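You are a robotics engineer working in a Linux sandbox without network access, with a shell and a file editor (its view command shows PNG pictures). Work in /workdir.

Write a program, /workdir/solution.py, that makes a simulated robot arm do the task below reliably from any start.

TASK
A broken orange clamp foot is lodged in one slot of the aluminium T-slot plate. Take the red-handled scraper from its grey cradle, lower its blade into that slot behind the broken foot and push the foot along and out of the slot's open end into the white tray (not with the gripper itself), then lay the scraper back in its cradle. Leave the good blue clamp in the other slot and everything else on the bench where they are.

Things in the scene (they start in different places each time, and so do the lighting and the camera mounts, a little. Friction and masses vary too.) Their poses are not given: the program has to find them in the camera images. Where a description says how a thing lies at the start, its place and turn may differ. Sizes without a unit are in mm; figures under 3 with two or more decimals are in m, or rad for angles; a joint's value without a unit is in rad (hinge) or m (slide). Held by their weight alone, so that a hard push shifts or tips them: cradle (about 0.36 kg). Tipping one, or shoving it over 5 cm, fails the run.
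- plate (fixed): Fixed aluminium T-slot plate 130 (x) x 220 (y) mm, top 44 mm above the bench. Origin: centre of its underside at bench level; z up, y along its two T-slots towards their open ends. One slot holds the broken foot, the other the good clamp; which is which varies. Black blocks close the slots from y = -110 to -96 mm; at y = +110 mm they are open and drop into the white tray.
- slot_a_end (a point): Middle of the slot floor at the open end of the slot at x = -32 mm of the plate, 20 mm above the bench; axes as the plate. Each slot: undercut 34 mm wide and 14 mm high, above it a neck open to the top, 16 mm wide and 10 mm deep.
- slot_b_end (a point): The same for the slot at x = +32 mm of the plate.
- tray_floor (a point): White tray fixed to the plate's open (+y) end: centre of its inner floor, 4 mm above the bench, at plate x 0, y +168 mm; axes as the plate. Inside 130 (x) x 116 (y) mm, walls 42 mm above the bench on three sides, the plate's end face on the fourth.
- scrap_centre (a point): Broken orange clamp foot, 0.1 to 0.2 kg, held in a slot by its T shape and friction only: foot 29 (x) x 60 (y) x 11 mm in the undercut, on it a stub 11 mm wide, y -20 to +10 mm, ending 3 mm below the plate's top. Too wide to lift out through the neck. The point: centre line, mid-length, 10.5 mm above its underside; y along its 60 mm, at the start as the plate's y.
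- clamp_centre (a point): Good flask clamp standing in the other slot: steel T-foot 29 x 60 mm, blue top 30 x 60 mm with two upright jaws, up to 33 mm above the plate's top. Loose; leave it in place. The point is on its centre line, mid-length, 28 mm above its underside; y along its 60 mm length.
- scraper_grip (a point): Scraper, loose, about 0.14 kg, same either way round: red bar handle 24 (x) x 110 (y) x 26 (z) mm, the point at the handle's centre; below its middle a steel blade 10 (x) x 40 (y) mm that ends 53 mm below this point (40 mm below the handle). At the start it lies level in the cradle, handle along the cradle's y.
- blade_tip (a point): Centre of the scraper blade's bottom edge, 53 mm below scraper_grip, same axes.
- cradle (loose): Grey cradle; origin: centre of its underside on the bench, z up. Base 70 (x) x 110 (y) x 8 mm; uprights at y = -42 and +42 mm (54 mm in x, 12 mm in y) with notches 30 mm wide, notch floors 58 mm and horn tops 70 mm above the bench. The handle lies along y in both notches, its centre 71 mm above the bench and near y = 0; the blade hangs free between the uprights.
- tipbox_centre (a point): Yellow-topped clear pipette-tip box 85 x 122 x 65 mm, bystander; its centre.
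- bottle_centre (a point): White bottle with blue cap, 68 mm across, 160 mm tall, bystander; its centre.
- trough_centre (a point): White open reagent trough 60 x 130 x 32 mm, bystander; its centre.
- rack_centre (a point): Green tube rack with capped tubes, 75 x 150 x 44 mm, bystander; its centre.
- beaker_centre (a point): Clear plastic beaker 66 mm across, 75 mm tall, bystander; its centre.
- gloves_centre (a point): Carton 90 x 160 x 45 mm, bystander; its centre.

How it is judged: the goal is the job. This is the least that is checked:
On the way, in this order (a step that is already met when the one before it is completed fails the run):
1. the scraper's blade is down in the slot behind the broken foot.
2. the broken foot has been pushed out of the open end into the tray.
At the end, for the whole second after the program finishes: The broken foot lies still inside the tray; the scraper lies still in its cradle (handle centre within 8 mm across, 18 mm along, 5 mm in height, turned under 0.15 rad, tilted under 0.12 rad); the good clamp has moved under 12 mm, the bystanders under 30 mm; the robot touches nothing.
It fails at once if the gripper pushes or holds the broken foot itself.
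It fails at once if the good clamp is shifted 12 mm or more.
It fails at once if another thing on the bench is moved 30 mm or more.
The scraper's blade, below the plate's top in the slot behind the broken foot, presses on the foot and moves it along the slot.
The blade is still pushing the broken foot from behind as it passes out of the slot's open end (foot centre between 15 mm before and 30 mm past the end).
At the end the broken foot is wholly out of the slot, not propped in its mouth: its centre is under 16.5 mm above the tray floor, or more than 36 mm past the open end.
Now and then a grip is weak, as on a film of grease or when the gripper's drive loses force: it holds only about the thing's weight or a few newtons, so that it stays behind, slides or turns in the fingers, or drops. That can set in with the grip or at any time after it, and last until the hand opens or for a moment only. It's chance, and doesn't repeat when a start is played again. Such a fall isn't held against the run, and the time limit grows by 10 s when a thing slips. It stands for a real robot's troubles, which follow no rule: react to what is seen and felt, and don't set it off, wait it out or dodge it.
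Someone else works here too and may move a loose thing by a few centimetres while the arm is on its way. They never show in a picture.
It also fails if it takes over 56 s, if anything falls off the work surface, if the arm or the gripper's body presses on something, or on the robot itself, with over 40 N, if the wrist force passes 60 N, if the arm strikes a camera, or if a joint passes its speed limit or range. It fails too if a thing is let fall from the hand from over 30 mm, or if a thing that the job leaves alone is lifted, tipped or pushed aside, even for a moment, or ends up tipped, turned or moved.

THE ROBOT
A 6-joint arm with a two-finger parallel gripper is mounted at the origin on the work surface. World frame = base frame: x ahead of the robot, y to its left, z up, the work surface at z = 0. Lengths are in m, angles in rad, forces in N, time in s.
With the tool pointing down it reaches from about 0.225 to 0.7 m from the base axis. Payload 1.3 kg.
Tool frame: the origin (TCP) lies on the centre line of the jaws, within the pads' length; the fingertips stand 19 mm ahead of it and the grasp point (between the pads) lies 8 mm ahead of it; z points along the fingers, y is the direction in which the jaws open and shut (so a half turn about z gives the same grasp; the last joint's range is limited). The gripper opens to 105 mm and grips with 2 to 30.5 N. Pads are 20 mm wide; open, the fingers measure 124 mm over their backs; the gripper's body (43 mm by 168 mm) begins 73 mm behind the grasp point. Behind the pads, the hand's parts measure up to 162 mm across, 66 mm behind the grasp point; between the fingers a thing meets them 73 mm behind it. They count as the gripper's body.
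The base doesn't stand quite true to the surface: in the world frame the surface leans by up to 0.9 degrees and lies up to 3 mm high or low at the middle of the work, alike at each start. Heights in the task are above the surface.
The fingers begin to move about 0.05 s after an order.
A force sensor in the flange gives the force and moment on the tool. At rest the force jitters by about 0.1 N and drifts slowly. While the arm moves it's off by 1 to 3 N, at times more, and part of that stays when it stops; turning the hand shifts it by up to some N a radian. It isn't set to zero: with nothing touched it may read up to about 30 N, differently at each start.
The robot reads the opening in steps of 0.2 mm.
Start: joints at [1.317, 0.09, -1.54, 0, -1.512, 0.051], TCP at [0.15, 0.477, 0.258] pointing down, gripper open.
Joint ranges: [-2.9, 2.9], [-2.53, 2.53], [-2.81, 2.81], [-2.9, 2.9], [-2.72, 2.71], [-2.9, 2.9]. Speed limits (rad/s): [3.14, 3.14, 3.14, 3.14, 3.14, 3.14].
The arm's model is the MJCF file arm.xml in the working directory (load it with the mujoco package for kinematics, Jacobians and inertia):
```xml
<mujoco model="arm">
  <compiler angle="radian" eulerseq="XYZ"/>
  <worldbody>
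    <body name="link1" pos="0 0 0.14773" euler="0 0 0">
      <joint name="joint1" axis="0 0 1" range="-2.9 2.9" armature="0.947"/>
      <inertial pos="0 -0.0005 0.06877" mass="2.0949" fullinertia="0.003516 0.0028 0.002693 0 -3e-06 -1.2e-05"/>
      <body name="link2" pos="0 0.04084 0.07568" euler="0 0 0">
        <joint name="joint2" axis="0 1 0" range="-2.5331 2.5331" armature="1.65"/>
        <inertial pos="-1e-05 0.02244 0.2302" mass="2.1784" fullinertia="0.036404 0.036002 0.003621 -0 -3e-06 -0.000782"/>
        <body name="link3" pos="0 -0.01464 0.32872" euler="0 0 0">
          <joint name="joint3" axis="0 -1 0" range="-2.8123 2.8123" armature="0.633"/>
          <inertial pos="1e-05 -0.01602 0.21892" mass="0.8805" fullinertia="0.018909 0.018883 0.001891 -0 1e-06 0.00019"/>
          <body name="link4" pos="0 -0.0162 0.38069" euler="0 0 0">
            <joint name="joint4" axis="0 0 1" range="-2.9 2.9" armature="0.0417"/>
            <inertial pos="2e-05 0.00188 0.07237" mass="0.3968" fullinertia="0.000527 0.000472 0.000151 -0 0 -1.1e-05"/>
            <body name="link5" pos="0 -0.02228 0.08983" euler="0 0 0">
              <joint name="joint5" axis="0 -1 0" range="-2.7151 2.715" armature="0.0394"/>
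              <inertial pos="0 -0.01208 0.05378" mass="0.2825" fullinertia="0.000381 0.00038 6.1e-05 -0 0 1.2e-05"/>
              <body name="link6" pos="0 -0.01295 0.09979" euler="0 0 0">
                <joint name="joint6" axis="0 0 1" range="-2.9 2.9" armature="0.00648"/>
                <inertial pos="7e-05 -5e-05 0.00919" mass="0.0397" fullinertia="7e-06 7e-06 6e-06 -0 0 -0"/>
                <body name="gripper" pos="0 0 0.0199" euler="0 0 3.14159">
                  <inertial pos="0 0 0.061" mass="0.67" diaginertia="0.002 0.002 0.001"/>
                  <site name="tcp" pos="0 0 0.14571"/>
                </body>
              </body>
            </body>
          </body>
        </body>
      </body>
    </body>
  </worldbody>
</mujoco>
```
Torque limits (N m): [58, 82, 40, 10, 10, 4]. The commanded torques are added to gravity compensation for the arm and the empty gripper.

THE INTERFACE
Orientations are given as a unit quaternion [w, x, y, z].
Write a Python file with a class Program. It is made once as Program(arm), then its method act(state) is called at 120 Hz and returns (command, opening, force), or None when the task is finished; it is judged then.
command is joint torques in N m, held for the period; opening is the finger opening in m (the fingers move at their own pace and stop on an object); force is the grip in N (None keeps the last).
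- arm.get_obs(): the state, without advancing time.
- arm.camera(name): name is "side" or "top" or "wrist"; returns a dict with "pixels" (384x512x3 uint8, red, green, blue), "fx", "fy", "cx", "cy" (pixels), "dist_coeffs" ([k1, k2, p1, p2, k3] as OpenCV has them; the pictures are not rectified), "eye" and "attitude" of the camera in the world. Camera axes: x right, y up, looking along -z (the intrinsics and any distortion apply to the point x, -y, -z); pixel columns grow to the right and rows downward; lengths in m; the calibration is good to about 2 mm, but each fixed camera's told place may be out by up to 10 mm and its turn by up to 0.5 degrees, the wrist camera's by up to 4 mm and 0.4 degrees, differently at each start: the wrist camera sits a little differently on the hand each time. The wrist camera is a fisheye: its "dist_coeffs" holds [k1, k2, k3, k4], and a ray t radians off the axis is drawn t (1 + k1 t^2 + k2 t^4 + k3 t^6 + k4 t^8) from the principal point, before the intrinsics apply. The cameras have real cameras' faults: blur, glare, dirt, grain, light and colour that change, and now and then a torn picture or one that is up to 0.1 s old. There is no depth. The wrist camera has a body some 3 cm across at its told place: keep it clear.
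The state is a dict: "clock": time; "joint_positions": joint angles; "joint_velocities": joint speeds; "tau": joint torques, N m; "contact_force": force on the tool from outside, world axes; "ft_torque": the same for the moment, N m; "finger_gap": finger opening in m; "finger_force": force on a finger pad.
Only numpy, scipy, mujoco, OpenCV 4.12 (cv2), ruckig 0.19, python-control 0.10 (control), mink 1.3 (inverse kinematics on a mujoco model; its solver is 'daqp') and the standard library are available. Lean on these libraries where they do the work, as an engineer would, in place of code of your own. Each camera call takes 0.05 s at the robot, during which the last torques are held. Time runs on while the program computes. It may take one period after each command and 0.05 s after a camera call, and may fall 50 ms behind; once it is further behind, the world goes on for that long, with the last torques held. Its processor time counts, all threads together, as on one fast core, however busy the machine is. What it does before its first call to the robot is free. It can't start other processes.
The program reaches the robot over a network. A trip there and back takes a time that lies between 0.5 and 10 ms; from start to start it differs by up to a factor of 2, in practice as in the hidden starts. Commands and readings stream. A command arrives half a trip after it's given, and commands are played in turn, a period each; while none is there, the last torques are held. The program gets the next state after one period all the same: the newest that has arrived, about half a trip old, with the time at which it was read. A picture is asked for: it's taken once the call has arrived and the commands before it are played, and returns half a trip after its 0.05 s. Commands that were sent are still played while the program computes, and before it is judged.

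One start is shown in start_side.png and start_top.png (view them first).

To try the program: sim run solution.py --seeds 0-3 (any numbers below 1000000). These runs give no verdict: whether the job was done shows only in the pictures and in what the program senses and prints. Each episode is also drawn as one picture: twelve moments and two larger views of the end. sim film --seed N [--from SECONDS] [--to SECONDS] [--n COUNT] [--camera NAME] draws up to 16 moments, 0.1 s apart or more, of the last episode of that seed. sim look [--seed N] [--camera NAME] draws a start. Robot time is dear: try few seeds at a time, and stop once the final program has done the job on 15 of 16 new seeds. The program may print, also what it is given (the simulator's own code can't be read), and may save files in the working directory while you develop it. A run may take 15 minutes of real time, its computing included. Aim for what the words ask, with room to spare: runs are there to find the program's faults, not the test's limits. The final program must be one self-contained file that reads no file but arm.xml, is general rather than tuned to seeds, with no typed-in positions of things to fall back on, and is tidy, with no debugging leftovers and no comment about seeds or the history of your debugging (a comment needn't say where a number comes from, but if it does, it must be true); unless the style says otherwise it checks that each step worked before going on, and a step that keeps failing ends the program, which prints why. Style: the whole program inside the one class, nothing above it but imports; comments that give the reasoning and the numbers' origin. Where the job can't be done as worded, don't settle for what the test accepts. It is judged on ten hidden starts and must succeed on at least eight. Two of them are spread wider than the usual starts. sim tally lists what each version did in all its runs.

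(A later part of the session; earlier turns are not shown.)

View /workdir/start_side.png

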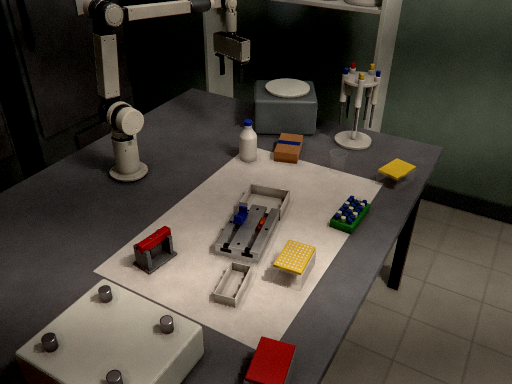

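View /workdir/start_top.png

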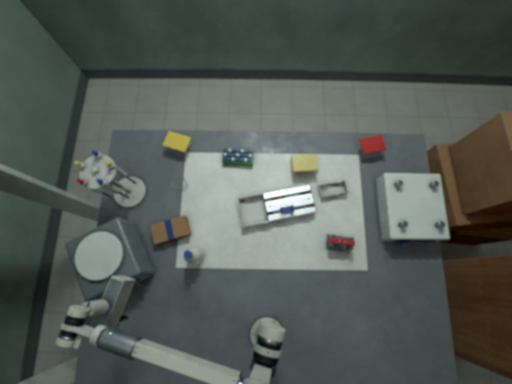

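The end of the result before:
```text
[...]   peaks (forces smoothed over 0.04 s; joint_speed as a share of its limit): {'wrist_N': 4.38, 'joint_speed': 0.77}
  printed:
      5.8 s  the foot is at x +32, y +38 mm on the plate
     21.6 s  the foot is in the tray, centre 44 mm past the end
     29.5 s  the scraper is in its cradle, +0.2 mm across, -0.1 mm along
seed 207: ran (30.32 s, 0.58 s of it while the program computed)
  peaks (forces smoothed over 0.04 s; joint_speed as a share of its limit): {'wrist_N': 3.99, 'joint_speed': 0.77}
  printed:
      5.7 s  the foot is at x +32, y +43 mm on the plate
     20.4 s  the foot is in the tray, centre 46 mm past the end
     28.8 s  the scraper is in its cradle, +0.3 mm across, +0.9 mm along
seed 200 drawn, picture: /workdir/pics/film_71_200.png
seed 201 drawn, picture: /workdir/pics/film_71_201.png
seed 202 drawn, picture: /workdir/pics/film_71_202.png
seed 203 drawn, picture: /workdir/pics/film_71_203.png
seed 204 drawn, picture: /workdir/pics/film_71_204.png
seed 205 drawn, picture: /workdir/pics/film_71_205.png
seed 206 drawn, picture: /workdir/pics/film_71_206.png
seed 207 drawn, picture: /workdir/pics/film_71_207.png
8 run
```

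```bash
cd /workdir; grep -n "def " solution.py | awk '{print $3}' | sort | uniq -d; wc -l solution.py; sim film --seed 204 --from 21 --to 45 --camera wrist; ls pics | tail -5
```

```bash
cd /workdir; sed -n 1,540p solution.py
```

```bash
cd /workdir; sed -n 541,1060p solution.py
```

View /workdir/pics/film_71_204.png

```text
1056 solution.py
picture: /workdir/pics/part_3_204.png
look_9.png
part_0_5.png
part_1_3.png
part_2_7.png
part_3_204.png
```

```text
import itertools
from types import SimpleNamespace

import cv2
import mink
import mujoco
import numpy as np
from ruckig import InputParameter, Ruckig, Trajectory
from scipy.interpolate import CubicSpline
from scipy.optimize import least_squares
from scipy.spatial.transform import Rotation


class Program:
    """Pushes the broken foot out of its T-slot with the scraper.

    The job is one generator, job(), that act() advances by a step per period.
    Poses are 4x4 matrices in metres. Shapes are in mm, as the task gives them.
    The hand's frame is the tool frame turned half a turn about x, so that its z
    points up like that of everything else; its x points to the wrist camera's side.
    """

    class Failed(Exception):
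        """The job cannot go on."""

    class Retry(Exception):
        """The grip is lost or in doubt: let go, find the scraper and take it anew."""

    # ---- Shapes: boxes as (x0, x1, y0, y1, z0, z1) in mm, from the task's description.
    HANDLE = [(-12, 12, -55, 55, -13, 13)]
    CRADLE = [(-35, 35, -55, 55, 0, 8)] + [
        (x0, x1, y - 6, y + 6, 8, top) for y in (-42, 42)
        for x0, x1, top in ((-27, -15, 70), (-15, 15, 58), (15, 27, 70))]
    # The plate's four black screw heads, measured in wrist pictures. Unlike the slots'
    # edges they do not shift with the light on the slots' walls.
    SCREWS = np.array([(0, 90, 44), (0, -90, 44), (56, 0, 44), (-56, 0, 44)]) / 1e3
    RIVETS = np.array([(0, 12, 13), (0, -12, 13)]) / 1e3  # on the handle's top, measured likewise
    PLATE_TOP, SLOT_FLOOR, SLOT_X, SLOT_START, SLOT_END = .044, .020, .032, -.096, .110
    HANDLE_WIDTH, BLADE_DEPTH, BLADE_HALF, FOOT_HALF, REST_HEIGHT = .024, .053, .020, .030, .071

    # ---- Choices.
    GRIP = 30.           # nearly full force: only pad friction resists the blade's leverage
    GRIP_DEPTH = .005    # TCP over the handle's centre: the fingertips just pass its underside
    CARRY = .148         # handle height that takes the blade 18 mm over the clamp's jaws
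    OPEN = .056          # 16 mm to either side of the handle, yet clear of the clamp beside the slot
    TOUCH = 5.           # N; clear of the 1 to 3 N that the sensor is off by in motion
    REACH = .73          # the arm's reach and a margin: red or blue things beyond it are not ours

    # Coulomb and viscous joint friction, read from torque against speed in free moves.
    # Joint 4 hardly turns with the tool down, so it has joint 5's figures.
    COULOMB = np.array([1.85, 4.9, 2.0, .48, .48, .16])
    VISCOUS = np.array([1.1, 3.0, .6, .35, .35, .17])

    def __init__(self, arm):
        self.arm = arm
        self.model = mujoco.MjModel.from_xml_path("arm.xml")
        self.model.opt.gravity[:] = 0  # the robot compensates gravity itself
        self.data = mujoco.MjData(self.model)
        self.ik_state = mink.Configuration(self.model)
        self.ik_task = mink.FrameTask("tcp", "site", position_cost=1., orientation_cost=.3)
        # The solver's first call is slow, and time is still free here.
        self.joints_for(self.pose(.4, 0, .2), np.array([0, 0, -1.6, 0, -1.5, 0]))
        cv2.setNumThreads(1)

        self.state = self.force = self.q_ref = None
        self.v_ref, self.a_ref, self.integral = np.zeros((3, 6))
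        self.resting = True
        self.opening = 0.       # shut, the fingers hide least of the plate and overhang nothing
        self.mount = np.eye(4)  # correction to the wrist camera's told pose
        self.lens = None        # the wrist camera's place in the hand
        self.plate = self.cradle = None
        self.scraper = None     # where it last lay loose; None if it has to be searched for
        self.held = None        # its pose in the hand, while it is held
        self.gripped = None     # what the camera saw of it when the fingers closed
        self.slot_x = self.foot_y = None  # the foot's centre in the plate's frame
        self.slipped = self.pushing = self.foot_out = False
        self.steps = self.job()

    # ------------------------------------------------------------------ control

    def act(self, state):
        self.state = state
        force = np.asarray(state["contact_force"])
        if self.q_ref is None:
            self.q_ref, self.force = np.array(state["joint_positions"]), force
        self.force = self.force + .4 * (force - self.force)
        try:
            next(self.steps)
        except StopIteration:
            return None
        except self.Failed as why:
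            print(f"Giving up at {state['clock']:.1f} s: {why}")
            return None
        return self.torque(), self.opening, self.GRIP

    def say(self, text):
        print(f"{self.state['clock']:5.1f} s  {text}")

    def torque(self):
        """Computed torque with friction feed-forward."""
        q, v = np.asarray(self.state["joint_positions"]), np.asarray(self.state["joint_velocities"])
        self.data.qpos[:], self.data.qvel[:] = q, self.v_ref
        mujoco.mj_forward(self.model, self.data)
        inertia = np.zeros((6, 6))
        for row, unit in zip(inertia, np.eye(6)):
            mujoco.mj_mulM(self.model, self.data, row, unit)
        bandwidth = 22.  # rad/s; leaves phase margin for up to 10 ms of network and a period
        if self.resting:
            # Torques are held during pictures and long sums. Near-zero ones are safe to
            # hold, for joint friction alone carries the scraper.
            self.integral[:] = 0
            return -bandwidth * inertia @ v
        error = self.q_ref - q
        # The light wrist joints need stiffness beyond their inertia's share to beat friction.
        spring = (bandwidth ** 2 * inertia + np.diag([0, 0, 0, 8, 8, 5])) @ error
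        self.integral = np.clip(self.integral + spring * 5 / 120, -self.COULOMB, self.COULOMB)
        # 85 % of the friction, since too much would make the joints hunt. At a standstill
        # it acts towards the target, in full from 1 to 8 mrad of error.
        direction = np.clip(self.v_ref / .01 + error / [.001, .001, .001, .003, .003, .008], -1, 1)
        friction = .85 * self.COULOMB * direction + self.VISCOUS * self.v_ref
        return (inertia @ (self.a_ref + 1.6 * bandwidth * (self.v_ref - v)) + spring
                + self.integral + friction + self.data.qfrc_bias)

    # ----------------------------------------------------------------- geometry

    @staticmethod
    def pose(x=0., y=0., z=0., yaw=0., roll=0., pitch=0.):
        matrix = np.eye(4)
        matrix[:3, :3] = Rotation.from_euler("ZXY", [yaw, roll, pitch]).as_matrix()
        matrix[:3, 3] = x, y, z
        return matrix

    @staticmethod
    def coordinates(pose):
        """The inverse of pose()."""
        return np.r_[pose[:3, 3], Rotation.from_matrix(pose[:3, :3]).as_euler("ZXY")]

    @staticmethod
    def apply(pose, points):
        return points @ pose[:3, :3].T + pose[:3, 3]

    @staticmethod
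    def wrap(angle):
        return (angle + np.pi) % (2 * np.pi) - np.pi

    def relative(self, frame, pose):
        """Coordinates of a pose in a frame, for things that are the same either way round."""
        c = self.coordinates(np.linalg.solve(frame, pose))
        if abs(c[3]) > np.pi / 2:
            c = self.coordinates(np.linalg.solve(frame, pose) @ self.pose(yaw=np.pi))
        return c

    def hand(self, q=None):
        """The hand's pose, by default the measured one."""
        self.data.qpos[:] = self.state["joint_positions"] if q is None else q
        mujoco.mj_kinematics(self.model, self.data)
        matrix = np.eye(4)
        matrix[:3, :3] = self.data.site_xmat[0].reshape(3, 3) * [1, -1, -1]
        matrix[:3, 3] = self.data.site_xpos[0]
        return matrix

    def joints_for(self, hand, q):
        """Inverse kinematics from nearby joint angles."""
        self.ik_task.set_target(mink.SE3.from_matrix(hand * [1, -1, -1, 1]))
        self.ik_state.update(q)
        for _ in range(3):
            step = mink.solve_ik(self.ik_state, [self.ik_task], 1., "daqp", damping=1e-8, limits=[])
            self.ik_state.integrate_inplace(step, 1.)
        return self.ik_state.q.copy()

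    def wrist_angle(self, hand):
        """Joint 6 with the tool down: the hand's bearing from the base less its yaw."""
        x, y, _, yaw = self.coordinates(hand)[:4]
        return self.wrap(np.arctan2(y, x) - yaw)

    def handier(self, hands):
        """Of equivalent hand poses, the one in joint 6's range that needs the least turn."""
        return min(hands, key=lambda hand: abs(self.wrist_angle(hand) - self.q_ref[5])
                   + 10 * (abs(self.wrist_angle(hand)) > 2.55))

    # ------------------------------------------------------------------- motion

    def wait(self, seconds):
        end = self.state["clock"] + seconds
        while self.state["clock"] < end:
            yield

    def plan(self, q, target):
        """Joint angles at even steps of a straight line to a hand pose; None if out of range."""
        start, end = self.coordinates(self.hand(q)), self.coordinates(target)
        for c in (start, end):  # unwind the yaw so that joint 6 stays within half a turn
            bearing = np.arctan2(c[1], c[0])
            c[3] = bearing - self.wrap(bearing - c[3])
        knots = [q]
        for c in np.linspace(start, end, 9)[1:]:
            knots.append(self.joints_for(self.pose(*c), knots[-1]))
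        if (np.all(np.abs(knots) < self.model.jnt_range[:, 1] - .03)
                and np.abs(np.diff(knots, axis=0)).max() < .9
                and np.abs(self.hand(knots[-1]) - target).max() < .002):
            return knots
        return None

    def move(self, target, speed=.6, accel=1.5, limit=None):
        """Moves the hand along a straight line. With a force limit, meant for slow moves, it
        stops once the force has changed by that much, and returns whether it did."""
        knots = self.plan(self.q_ref, target)
        if knots is None:
            raise self.Failed(f"the hand cannot reach {self.coordinates(target).round(3)}")
        shares = np.linspace(0, 1, len(knots))
        path = CubicSpline(shares, knots)

        # Time the path so that no joint passes 2.4 rad/s, three quarters of its limit.
        length = np.linalg.norm((target - self.hand(self.q_ref))[:3, 3]) + 1e-6
        sweep = np.abs(path(shares, 1)).max() + 1e-6
        request, timing = InputParameter(1), Trajectory(1)
        request.current_position, request.target_position = [0.], [1.]
        request.max_velocity = [min(speed / length, 2.4 / sweep)]
        request.max_acceleration = [min(accel / length, 7. / sweep)]
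        request.max_jerk = [8 * request.max_acceleration[0]]
        Ruckig(1).calculate(request, timing)

        yield  # a fresh clock, after whatever was computed before this move
        self.resting = False
        began, tare, touched = self.state["clock"], self.force, False
        while not touched and self.state["clock"] - began < timing.duration:
            (s,), (v,), (a,) = timing.at_time(self.state["clock"] - began)
            self.q_ref, self.v_ref = path(s), path(s, 1) * v
            self.a_ref = path(s, 1) * a + path(s, 2) * v * v
            yield
            touched = limit is not None and np.linalg.norm(self.force - tare) > limit
        self.q_ref = np.array(self.state["joint_positions"]) if touched else knots[-1]
        self.v_ref, self.a_ref = np.zeros((2, 6))
        return touched

    def rise(self, distance, **how):
        return (yield from self.move(self.pose(z=distance) @ self.hand(self.q_ref), **how))

    def carry(self, scraper, **how):
        """Moves the held scraper to a pose."""
        return (yield from self.move(scraper @ np.linalg.inv(self.held), **how))

    def feel_down(self, distance):
        """Lowers the hand until something is touched, which is expected in the last 25 mm;
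        returns whether it was."""
        yield from self.wait(.15)  # let the force settle, as it is zeroed at the start
        if distance > .045:
            if (yield from self.rise(.025 - distance, speed=.06, accel=.4, limit=1.5 * self.TOUCH)):
                return True
            distance = .025
        return (yield from self.rise(-distance, speed=.025, accel=.3, limit=self.TOUCH))

    def set_fingers(self, opening):
        """Returns once the fingers have stopped, on a thing or at the opening."""
        self.opening = opening
        yield from self.wait(.15)
        for _ in range(20):
            gap = self.state["finger_gap"]
            yield from self.wait(.07)
            if abs(self.state["finger_gap"] - gap) < .0003:
                return

    # ----------------------------------------------------------------- pictures

    def look(self, name="wrist"):
        """Stops the arm and returns a view: a camera's calibration and colour features."""
        if not self.resting:
            yield from self.wait(.15)  # a picture may be 0.1 s old
            self.resting = True
            yield from self.wait(.015)
        shots = [self.arm.camera(name) for _ in range(3)]
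        return self.make_view(name, shots)

    def make_view(self, name, shots):
        """The features are pictures: grey, paint, red, warm, blue, groove, spot, edge and shade.
        clear is 0 where the robot hides the scene."""
        shot = shots[-1]
        told = np.eye(4)
        told[:3, :3] = Rotation.from_quat(shot["attitude"], scalar_first=True).as_matrix() * [1, -1, -1]
        told[:3, 3] = shot["eye"]
        view = SimpleNamespace(
            told=told, wrist=name == "wrist", lens=np.asarray(shot["dist_coeffs"]),
            focal=np.array([shot["fx"], shot["fy"]]), centre=np.array([shot["cx"], shot["cy"]]),
            hand=self.hand(), clear=np.ones(shot["pixels"].shape[:2], np.float32))
        if view.wrist:
            # The hand's body and fingers, with a margin, hide part of the picture.
            half = self.state["finger_gap"] * 500
            view.clear -= self.outline(view, view.hand, [
                (-22, 22, -84, 84, 62, 100), (-12, 12, half - 1, half + 13, -21, 62),
                (-12, 12, -half - 13, 1 - half, -21, 62)])

        # The bench is grey or white, so its median colour sets exposure and white balance.
        # The median of three shots then drops a torn one and some of the grain.
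        bench = np.stack(np.meshgrid(np.linspace(.3, .65, 15), np.linspace(-.35, .35, 29), [0.]), -1)
        column, row = np.clip(self.project(view, bench.reshape(-1, 3)), 0, [511, 383]).astype(int).T
        a, b, c = [s["pixels"] / np.median(s["pixels"][row, column] + 1., 0).astype(np.float32)
                   for s in shots]
        image = np.maximum(np.minimum(a, b), np.minimum(np.maximum(a, b), c))
        red, green, blue = cv2.split(cv2.GaussianBlur(image, (0, 0), .7))
        view.grey = (red + green + blue) / 3
        # The handle's green equals its blue; the orange foot's exceeds it by a third or more
        # of its red excess, which is how the two are told apart.
        redness = np.maximum(red - green - 3 * np.maximum(green - blue - .02, 0), 0)
        view.paint = redness / (red + .15)  # much the same in the hand's shadow as outside it

        def hue(excess):  # 0 for grey, towards 1 for a clear colour, in light or shade
            return np.tanh(np.maximum(excess, 0) / (view.grey + .25) / .3)
        view.red = hue(redness)
        view.warm = hue(red - blue)  # glare turns the orange foot pink, but it stays warm
        view.blue = hue(blue - np.maximum(red, green))
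        # Closing fills dark things under 11 pixels wide: the slots and the screw heads.
        around = cv2.morphologyEx(view.grey, cv2.MORPH_CLOSE, np.ones((11, 11), np.uint8)) + .02
        view.groove = 1 - view.grey / around
        ring = cv2.circle(np.zeros((9, 9), np.uint8), (4, 4), 4, 1)
        view.spot = np.maximum(cv2.erode(view.grey, ring) - view.grey, 0) / around
        view.edge = np.tanh(6 * cv2.morphologyEx(view.grey, cv2.MORPH_GRADIENT, np.ones((3, 3))) / around)
        view.shade = -np.log(view.grey + .1)
        return view

    def camera_pose(self, view, mount=None):
        return view.told @ (self.mount if mount is None else mount) if view.wrist else view.told

    def project(self, view, points, mount=None):
        """Pixels of world points. cv2's own projections also work out Jacobians, which
        makes them several times slower."""
        camera, k = self.camera_pose(view, mount), view.lens
        ray = (points - camera[:3, 3]) @ camera[:3, :3]
        if view.wrist:
            off_axis = np.hypot(ray[..., :1], ray[..., 1:2]) + 1e-9
            t = np.arctan2(off_axis, ray[..., 2:])
            flat = ray[..., :2] / off_axis * t * np.polyval([*k[::-1], 1], t * t)
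        else:
            flat = ray[..., :2] / ray[..., 2:]
            r2 = np.sum(flat ** 2, -1, keepdims=True)
            flat = (flat * (np.polyval([k[4], k[1], k[0], 1], r2) + 2 * (flat @ k[[3, 2]])[..., None])
                    + r2 * k[[3, 2]])
        return flat * view.focal + view.centre

    @staticmethod
    def sample(image, pixels):
        pixels = np.atleast_2d(pixels).astype(np.float32)
        values = cv2.remap(image, pixels if pixels.ndim == 3 else pixels[None], None, cv2.INTER_LINEAR)
        return values.reshape(pixels.shape[:-1])

    def outline(self, view, pose, boxes):
        """The pixels that boxes cover. They are drawn in slices, as the fisheye bends edges."""
        mask = np.zeros(view.clear.shape, np.uint8)
        for box in np.reshape(boxes, (-1, 3, 2)) / 1e3:
            long = np.ptp(box, axis=1).argmax()
            for span in itertools.pairwise(np.linspace(*box[long], 7)):
                corners = itertools.product(*(span if i == long else box[i] for i in range(3)))
                pixels = self.project(view, self.apply(pose, np.array(list(corners))))
                cv2.fillConvexPoly(mask, cv2.convexHull((pixels * 16).astype(np.int32)), 1, shift=4)
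        return mask

    def hide_scraper(self, view):
        """Marks what the held scraper hides, with 3 mm to spare."""
        view.clear *= 1 - self.outline(view, view.hand @ self.held,
                                       [(-15, 15, -58, 58, -15, 15), (-7, 7, -22, 22, -55, -13)])

    # -------------------------------------------------------------- recognition

    def search(self, views, layers, frame, half_size, yaws, cell, reach=np.inf):
        """Template search in the x-y plane of a frame; returns the best score and pose.

        A layer is (feature, height, patches) and a patch (x, y, width, length, weight), in mm.
        The feature is laid flat at that height, and the score is the weighted sum of its
        means over the patches. Places farther than reach from the base are left out.
        """
        radius = max(np.hypot(abs(x) + w / 2, abs(y) + l / 2)
                     for _, _, patches in layers for x, y, w, l, _ in patches)
        n = int(radius / 1e3 / cell) + 1
        x, y = np.meshgrid(*(cell * np.arange(-m, m + 1) for m in n + np.int32(np.divide(half_size, cell))))
        maps = []
        for feature, height, _ in layers:
            points = self.apply(frame, np.dstack([x, y, np.full_like(x, height / 1e3)]))
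            total = count = 0
            for view in views:
                pixels = self.project(view, points)
                clear = self.sample(view.clear, pixels)
                total, count = total + clear * self.sample(getattr(view, feature), pixels), count + clear
            maps.append(total / np.maximum(count, 1))
        x, y = x[n:-n, n:-n], y[n:-n, n:-n]
        in_reach = np.linalg.norm(self.apply(frame, np.dstack([x, y, 0 * x])), axis=-1) < reach

        best = -np.inf, (0, 0, 0, 0)
        step = cell * 1e3
        across, along = np.meshgrid(*[step * np.arange(-n, n + 1, dtype=np.float32)] * 2)
        for yaw in yaws:
            u, v = across * np.cos(yaw) + along * np.sin(yaw), along * np.cos(yaw) - across * np.sin(yaw)
            score = 0
            for flat, (_, _, patches) in zip(maps, layers):
                template = np.zeros_like(across)
                for px, py, width, length, weight in patches:
                    patch = (np.clip((width / 2 - abs(u - px)) / step + .5, 0, 1)
                             * np.clip((length / 2 - abs(v - py)) / step + .5, 0, 1))
                    template += weight * patch / patch.sum()
                score = score + cv2.matchTemplate(flat, template, cv2.TM_CCORR)
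            score = np.where(in_reach, score, -np.inf)
            peak = score.argmax()
            if score.flat[peak] > best[0]:
                best = score.flat[peak], (x.flat[peak], y.flat[peak], 0, yaw)
        return best[0], frame @ self.pose(*best[1])

    def contour(self, view, pose, boxes):
        """Points on the boxes' visible outline, in their own frame, with the edges'
        directions and the outward normals of the faces turned away."""
        eye = self.apply(np.linalg.inv(pose), self.camera_pose(view)[:3, 3])
        boxes = np.reshape(boxes, (-1, 3, 2)) / 1e3
        rows = []
        for owner, box in enumerate(boxes):
            facing = np.c_[eye < box[:, 0], eye > box[:, 1]]
            for (i, j), a, b in itertools.product(itertools.permutations(range(3), 2), (0, 1), (0, 1)):
                if facing[i, a] and not facing[j, b]:
                    k = 3 - i - j
                    count = max(2, int(np.ptp(box[k]) / .004))
                    row = np.zeros((count, 10))
                    row[:, i], row[:, j] = box[i, a], box[j, b]
                    row[:, k] = np.linspace(box[k, 0] + .003, box[k, 1] - .003, count)
                    row[:, 3 + k], row[:, 6 + j], row[:, 9] = 1, 2 * b - 1, owner
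                    rows.append(row)
        points, tangents, normals, owners = np.split(np.vstack(rows), [3, 6, 9], axis=1)
        # Drop a point if, just outside its own box, another box lies in the line of sight.
        rays = points + .0005 * normals - eye + 1e-9
        crossings = (boxes[None] - eye[:, None]) / rays[:, None, :, None]
        enter, leave = crossings.min(3).max(2), crossings.max(3).min(2)
        seen = ~((enter < leave) & (enter < 1.001) & (owners != np.arange(len(boxes)))).any(1)
        return points[seen], tangents[seen], normals[seen]

    def find_rivets(self, view, pose):
        """(view, rivet, pixel) for each that shows as a hole in the red within 6 mm of its place."""
        x, y = np.meshgrid(np.arange(-7, 8) / 1e3, np.arange(-12, 13) / 1e3)
        found = []
        for rivet in self.RIVETS:
            pixels = self.project(view, self.apply(pose, rivet + np.dstack([x, y, 0 * x])))
            red = self.sample(view.paint, pixels)
            around = cv2.morphologyEx(red, cv2.MORPH_CLOSE, np.ones((13, 1), np.uint8))
            hole = (around - red)[3:-3]
            if hole.max() > .2 * max(around.max(), .1) and self.sample(view.clear, pixels[12, 7]) > .5:
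                core = np.maximum(hole - .6 * hole.max(), 0)
                found.append((view, rivet, np.average(pixels[3:-3].reshape(-1, 2), 0, core.ravel())))
        return found

    def find_edges(self, view, feature, boxes, pose, reach):
        """Looks up to reach pixels to either side of the outline for where the feature falls off.

        Returns the outline's points, the edges' pixels, the outward directions, how clear
        each edge is, and its length in the picture.
        """
        points, tangents, normals = self.contour(view, pose, boxes)
        pixels, ahead, outside = (self.project(view, self.apply(pose, points + .001 * d))
                                  for d in (0, tangents, normals))
        out = (ahead - pixels)[:, ::-1] * [1, -1]
        out *= np.sign(np.sum(out * (outside - pixels), 1, keepdims=True))
        length = np.linalg.norm(out, axis=1) + 1e-9
        out /= length[:, None]
        offsets = np.arange(-reach - 1, reach + 1.1, .25)
        profile = self.sample(getattr(view, feature), pixels[:, None] + offsets[:, None] * out[:, None])
        fall, offsets = profile[:, :-8] - profile[:, 8:], offsets[4:-4]
        peak = (fall * np.exp(-.5 * (offsets / (1.5 * reach)) ** 2)).argmax(1)
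        strength = fall[np.arange(len(peak)), peak]
        clarity = np.clip(strength / max(np.percentile(strength, 70), .03), 0, 1)
        clarity *= self.sample(view.clear, pixels) > .99
        return points, pixels + offsets[peak, None] * out, out, clarity, length

    def fit_outline(self, views, feature, boxes, pose, spread, rest=np.eye(4)):
        """Fits a pose to the edges in some views, searching ever closer to the outline.

        spread is how far each of the pose's own six coordinates may be off, 0 if it is known.
        The boxes sit at rest within that pose. Returns their pose and the share of their
        outline that lies on an edge.
        """
        free = np.flatnonzero(spread)

        def posed(values):
            change = np.zeros(6)
            change[free] = values[:-1]
            return pose @ self.pose(*change * spread) @ rest

        def misses(values):
            # The last unknown is the pixel or so by which bright surroundings bleed inwards.
            now = posed(values)
            outline = [np.sum((self.project(view, self.apply(now, points)) - pixels) * out, 1)
                       for view, (points, pixels, out, _, _) in zip(views, edges)]
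            dots = [self.project(view, self.apply(now, rivet)) - pixel for view, rivet, pixel in rivets]
            return np.r_[np.concatenate(outline) - values[-1], np.ravel(dots)]

        values = np.zeros(len(free) + 1)
        for reach in (6, 3, 2):
            edges = [self.find_edges(view, feature, boxes, posed(values), reach) for view in views]
            rivets = [sighting for view in views if boxes is self.HANDLE
                      for sighting in self.find_rivets(view, posed(values))]
            clarity, length = (np.concatenate([found[i] for found in edges]) for i in (3, 4))
            trust = np.r_[clarity * np.sqrt(length / length.mean()), [3.] * 2 * len(rivets)]
            # arcsinh tames false matches, while the spreads keep their full pull.
            values = least_squares(lambda v: np.r_[trust * np.arcsinh(misses(v) / (.25 * reach)), v],
                                   values, max_nfev=10).x
        on_edge = (clarity > .3) & (abs(misses(values)[:len(length)]) < 1)
        return posed(values), np.average(on_edge, weights=length)

    def red_overlap(self, view, pose):
        """How well the handle at a pose explains the red around it: intersection over union."""
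        inside = self.outline(view, pose, self.HANDLE) * view.clear
        near = self.outline(view, pose, [(-24, 24, -80, 80, -20, 20)]) * view.clear
        level = np.percentile(view.red[inside > 0], 75) if inside.any() else 0
        red = (view.red > max(.5 * level, .15)) * near
        return np.sum(inside * red) / max(np.sum(np.maximum(inside, red)), 1)

    def find_plate(self, views, frame, half_size, yaws, cell):
        """Two dark slots between light lands, and colour in the slots."""
        slots = [(x, 0, 14, 220, .5) for x in (-32, 32)]
        lands = [(0, 0, 36, 220, -.6), (-54, 0, 14, 220, -.2), (54, 0, 14, 220, -.2)]
        blue = [(-32, 0, 30, 180, .3), (32, 0, 30, 180, .3), (0, 0, 24, 180, -.6)]
        screws = [(x, y, 6, 6, .5) for x, y, _ in self.SCREWS * 1e3]
        layers = [("groove", 44, slots + lands), ("blue", 55, blue), ("spot", 44, screws)]
        return self.search(views, layers, frame, half_size, yaws, cell, self.REACH)[1]

    def towards_tray(self, views, plate):
        """The plate's top is alike both ways round. Its open end has the tray's three walls,
        with a bare floor between them and little around; its other end has the black blocks."""
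        walls = [(-66, 170, 11, 100, 2), (66, 170, 11, 100, 2), (0, 227, 130, 12, 2)]
        bare = [(0, 168, 70, 70, -1.5), (0, 255, 130, 16, -.5)] + [(x, 170, 16, 100, -.5) for x in (-95, 95)]
        blocks = [(x, y, 10, 10, weight) for x in (-32, 32) for y, weight in ((-103, .5), (103, -.5))]
        layers = [("edge", 38, walls + bare), ("shade", 44, blocks)]
        ways = [plate, plate @ self.pose(yaw=np.pi)]
        return max(ways, key=lambda way: self.search(views, layers, way, (0, 0), [0], .003)[0])

    def find_screws(self, view, plate):
        """(view, screw, pixel) for each screw head that shows near where it should."""
        found = []
        for screw in self.SCREWS:
            column, row = self.project(view, self.apply(plate, screw)).round().astype(int)
            window = (view.spot * view.clear)[row - 3:row + 4, column - 3:column + 4]
            if window.shape == (7, 7) and window.max() > .12:
                row, column = np.unravel_index(window.argmax(), (7, 7)) + np.array([row, column]) - 3
                depth = view.groove[row - 2:row + 3, column - 2:column + 3] - .6 * view.groove[row, column]
                m = cv2.moments(np.maximum(depth, 0))
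                found.append((view, screw, np.array([m["m10"], m["m01"]]) / m["m00"] + [column - 2, row - 2]))
        return found

    def fit_plate(self, sightings, plate):
```

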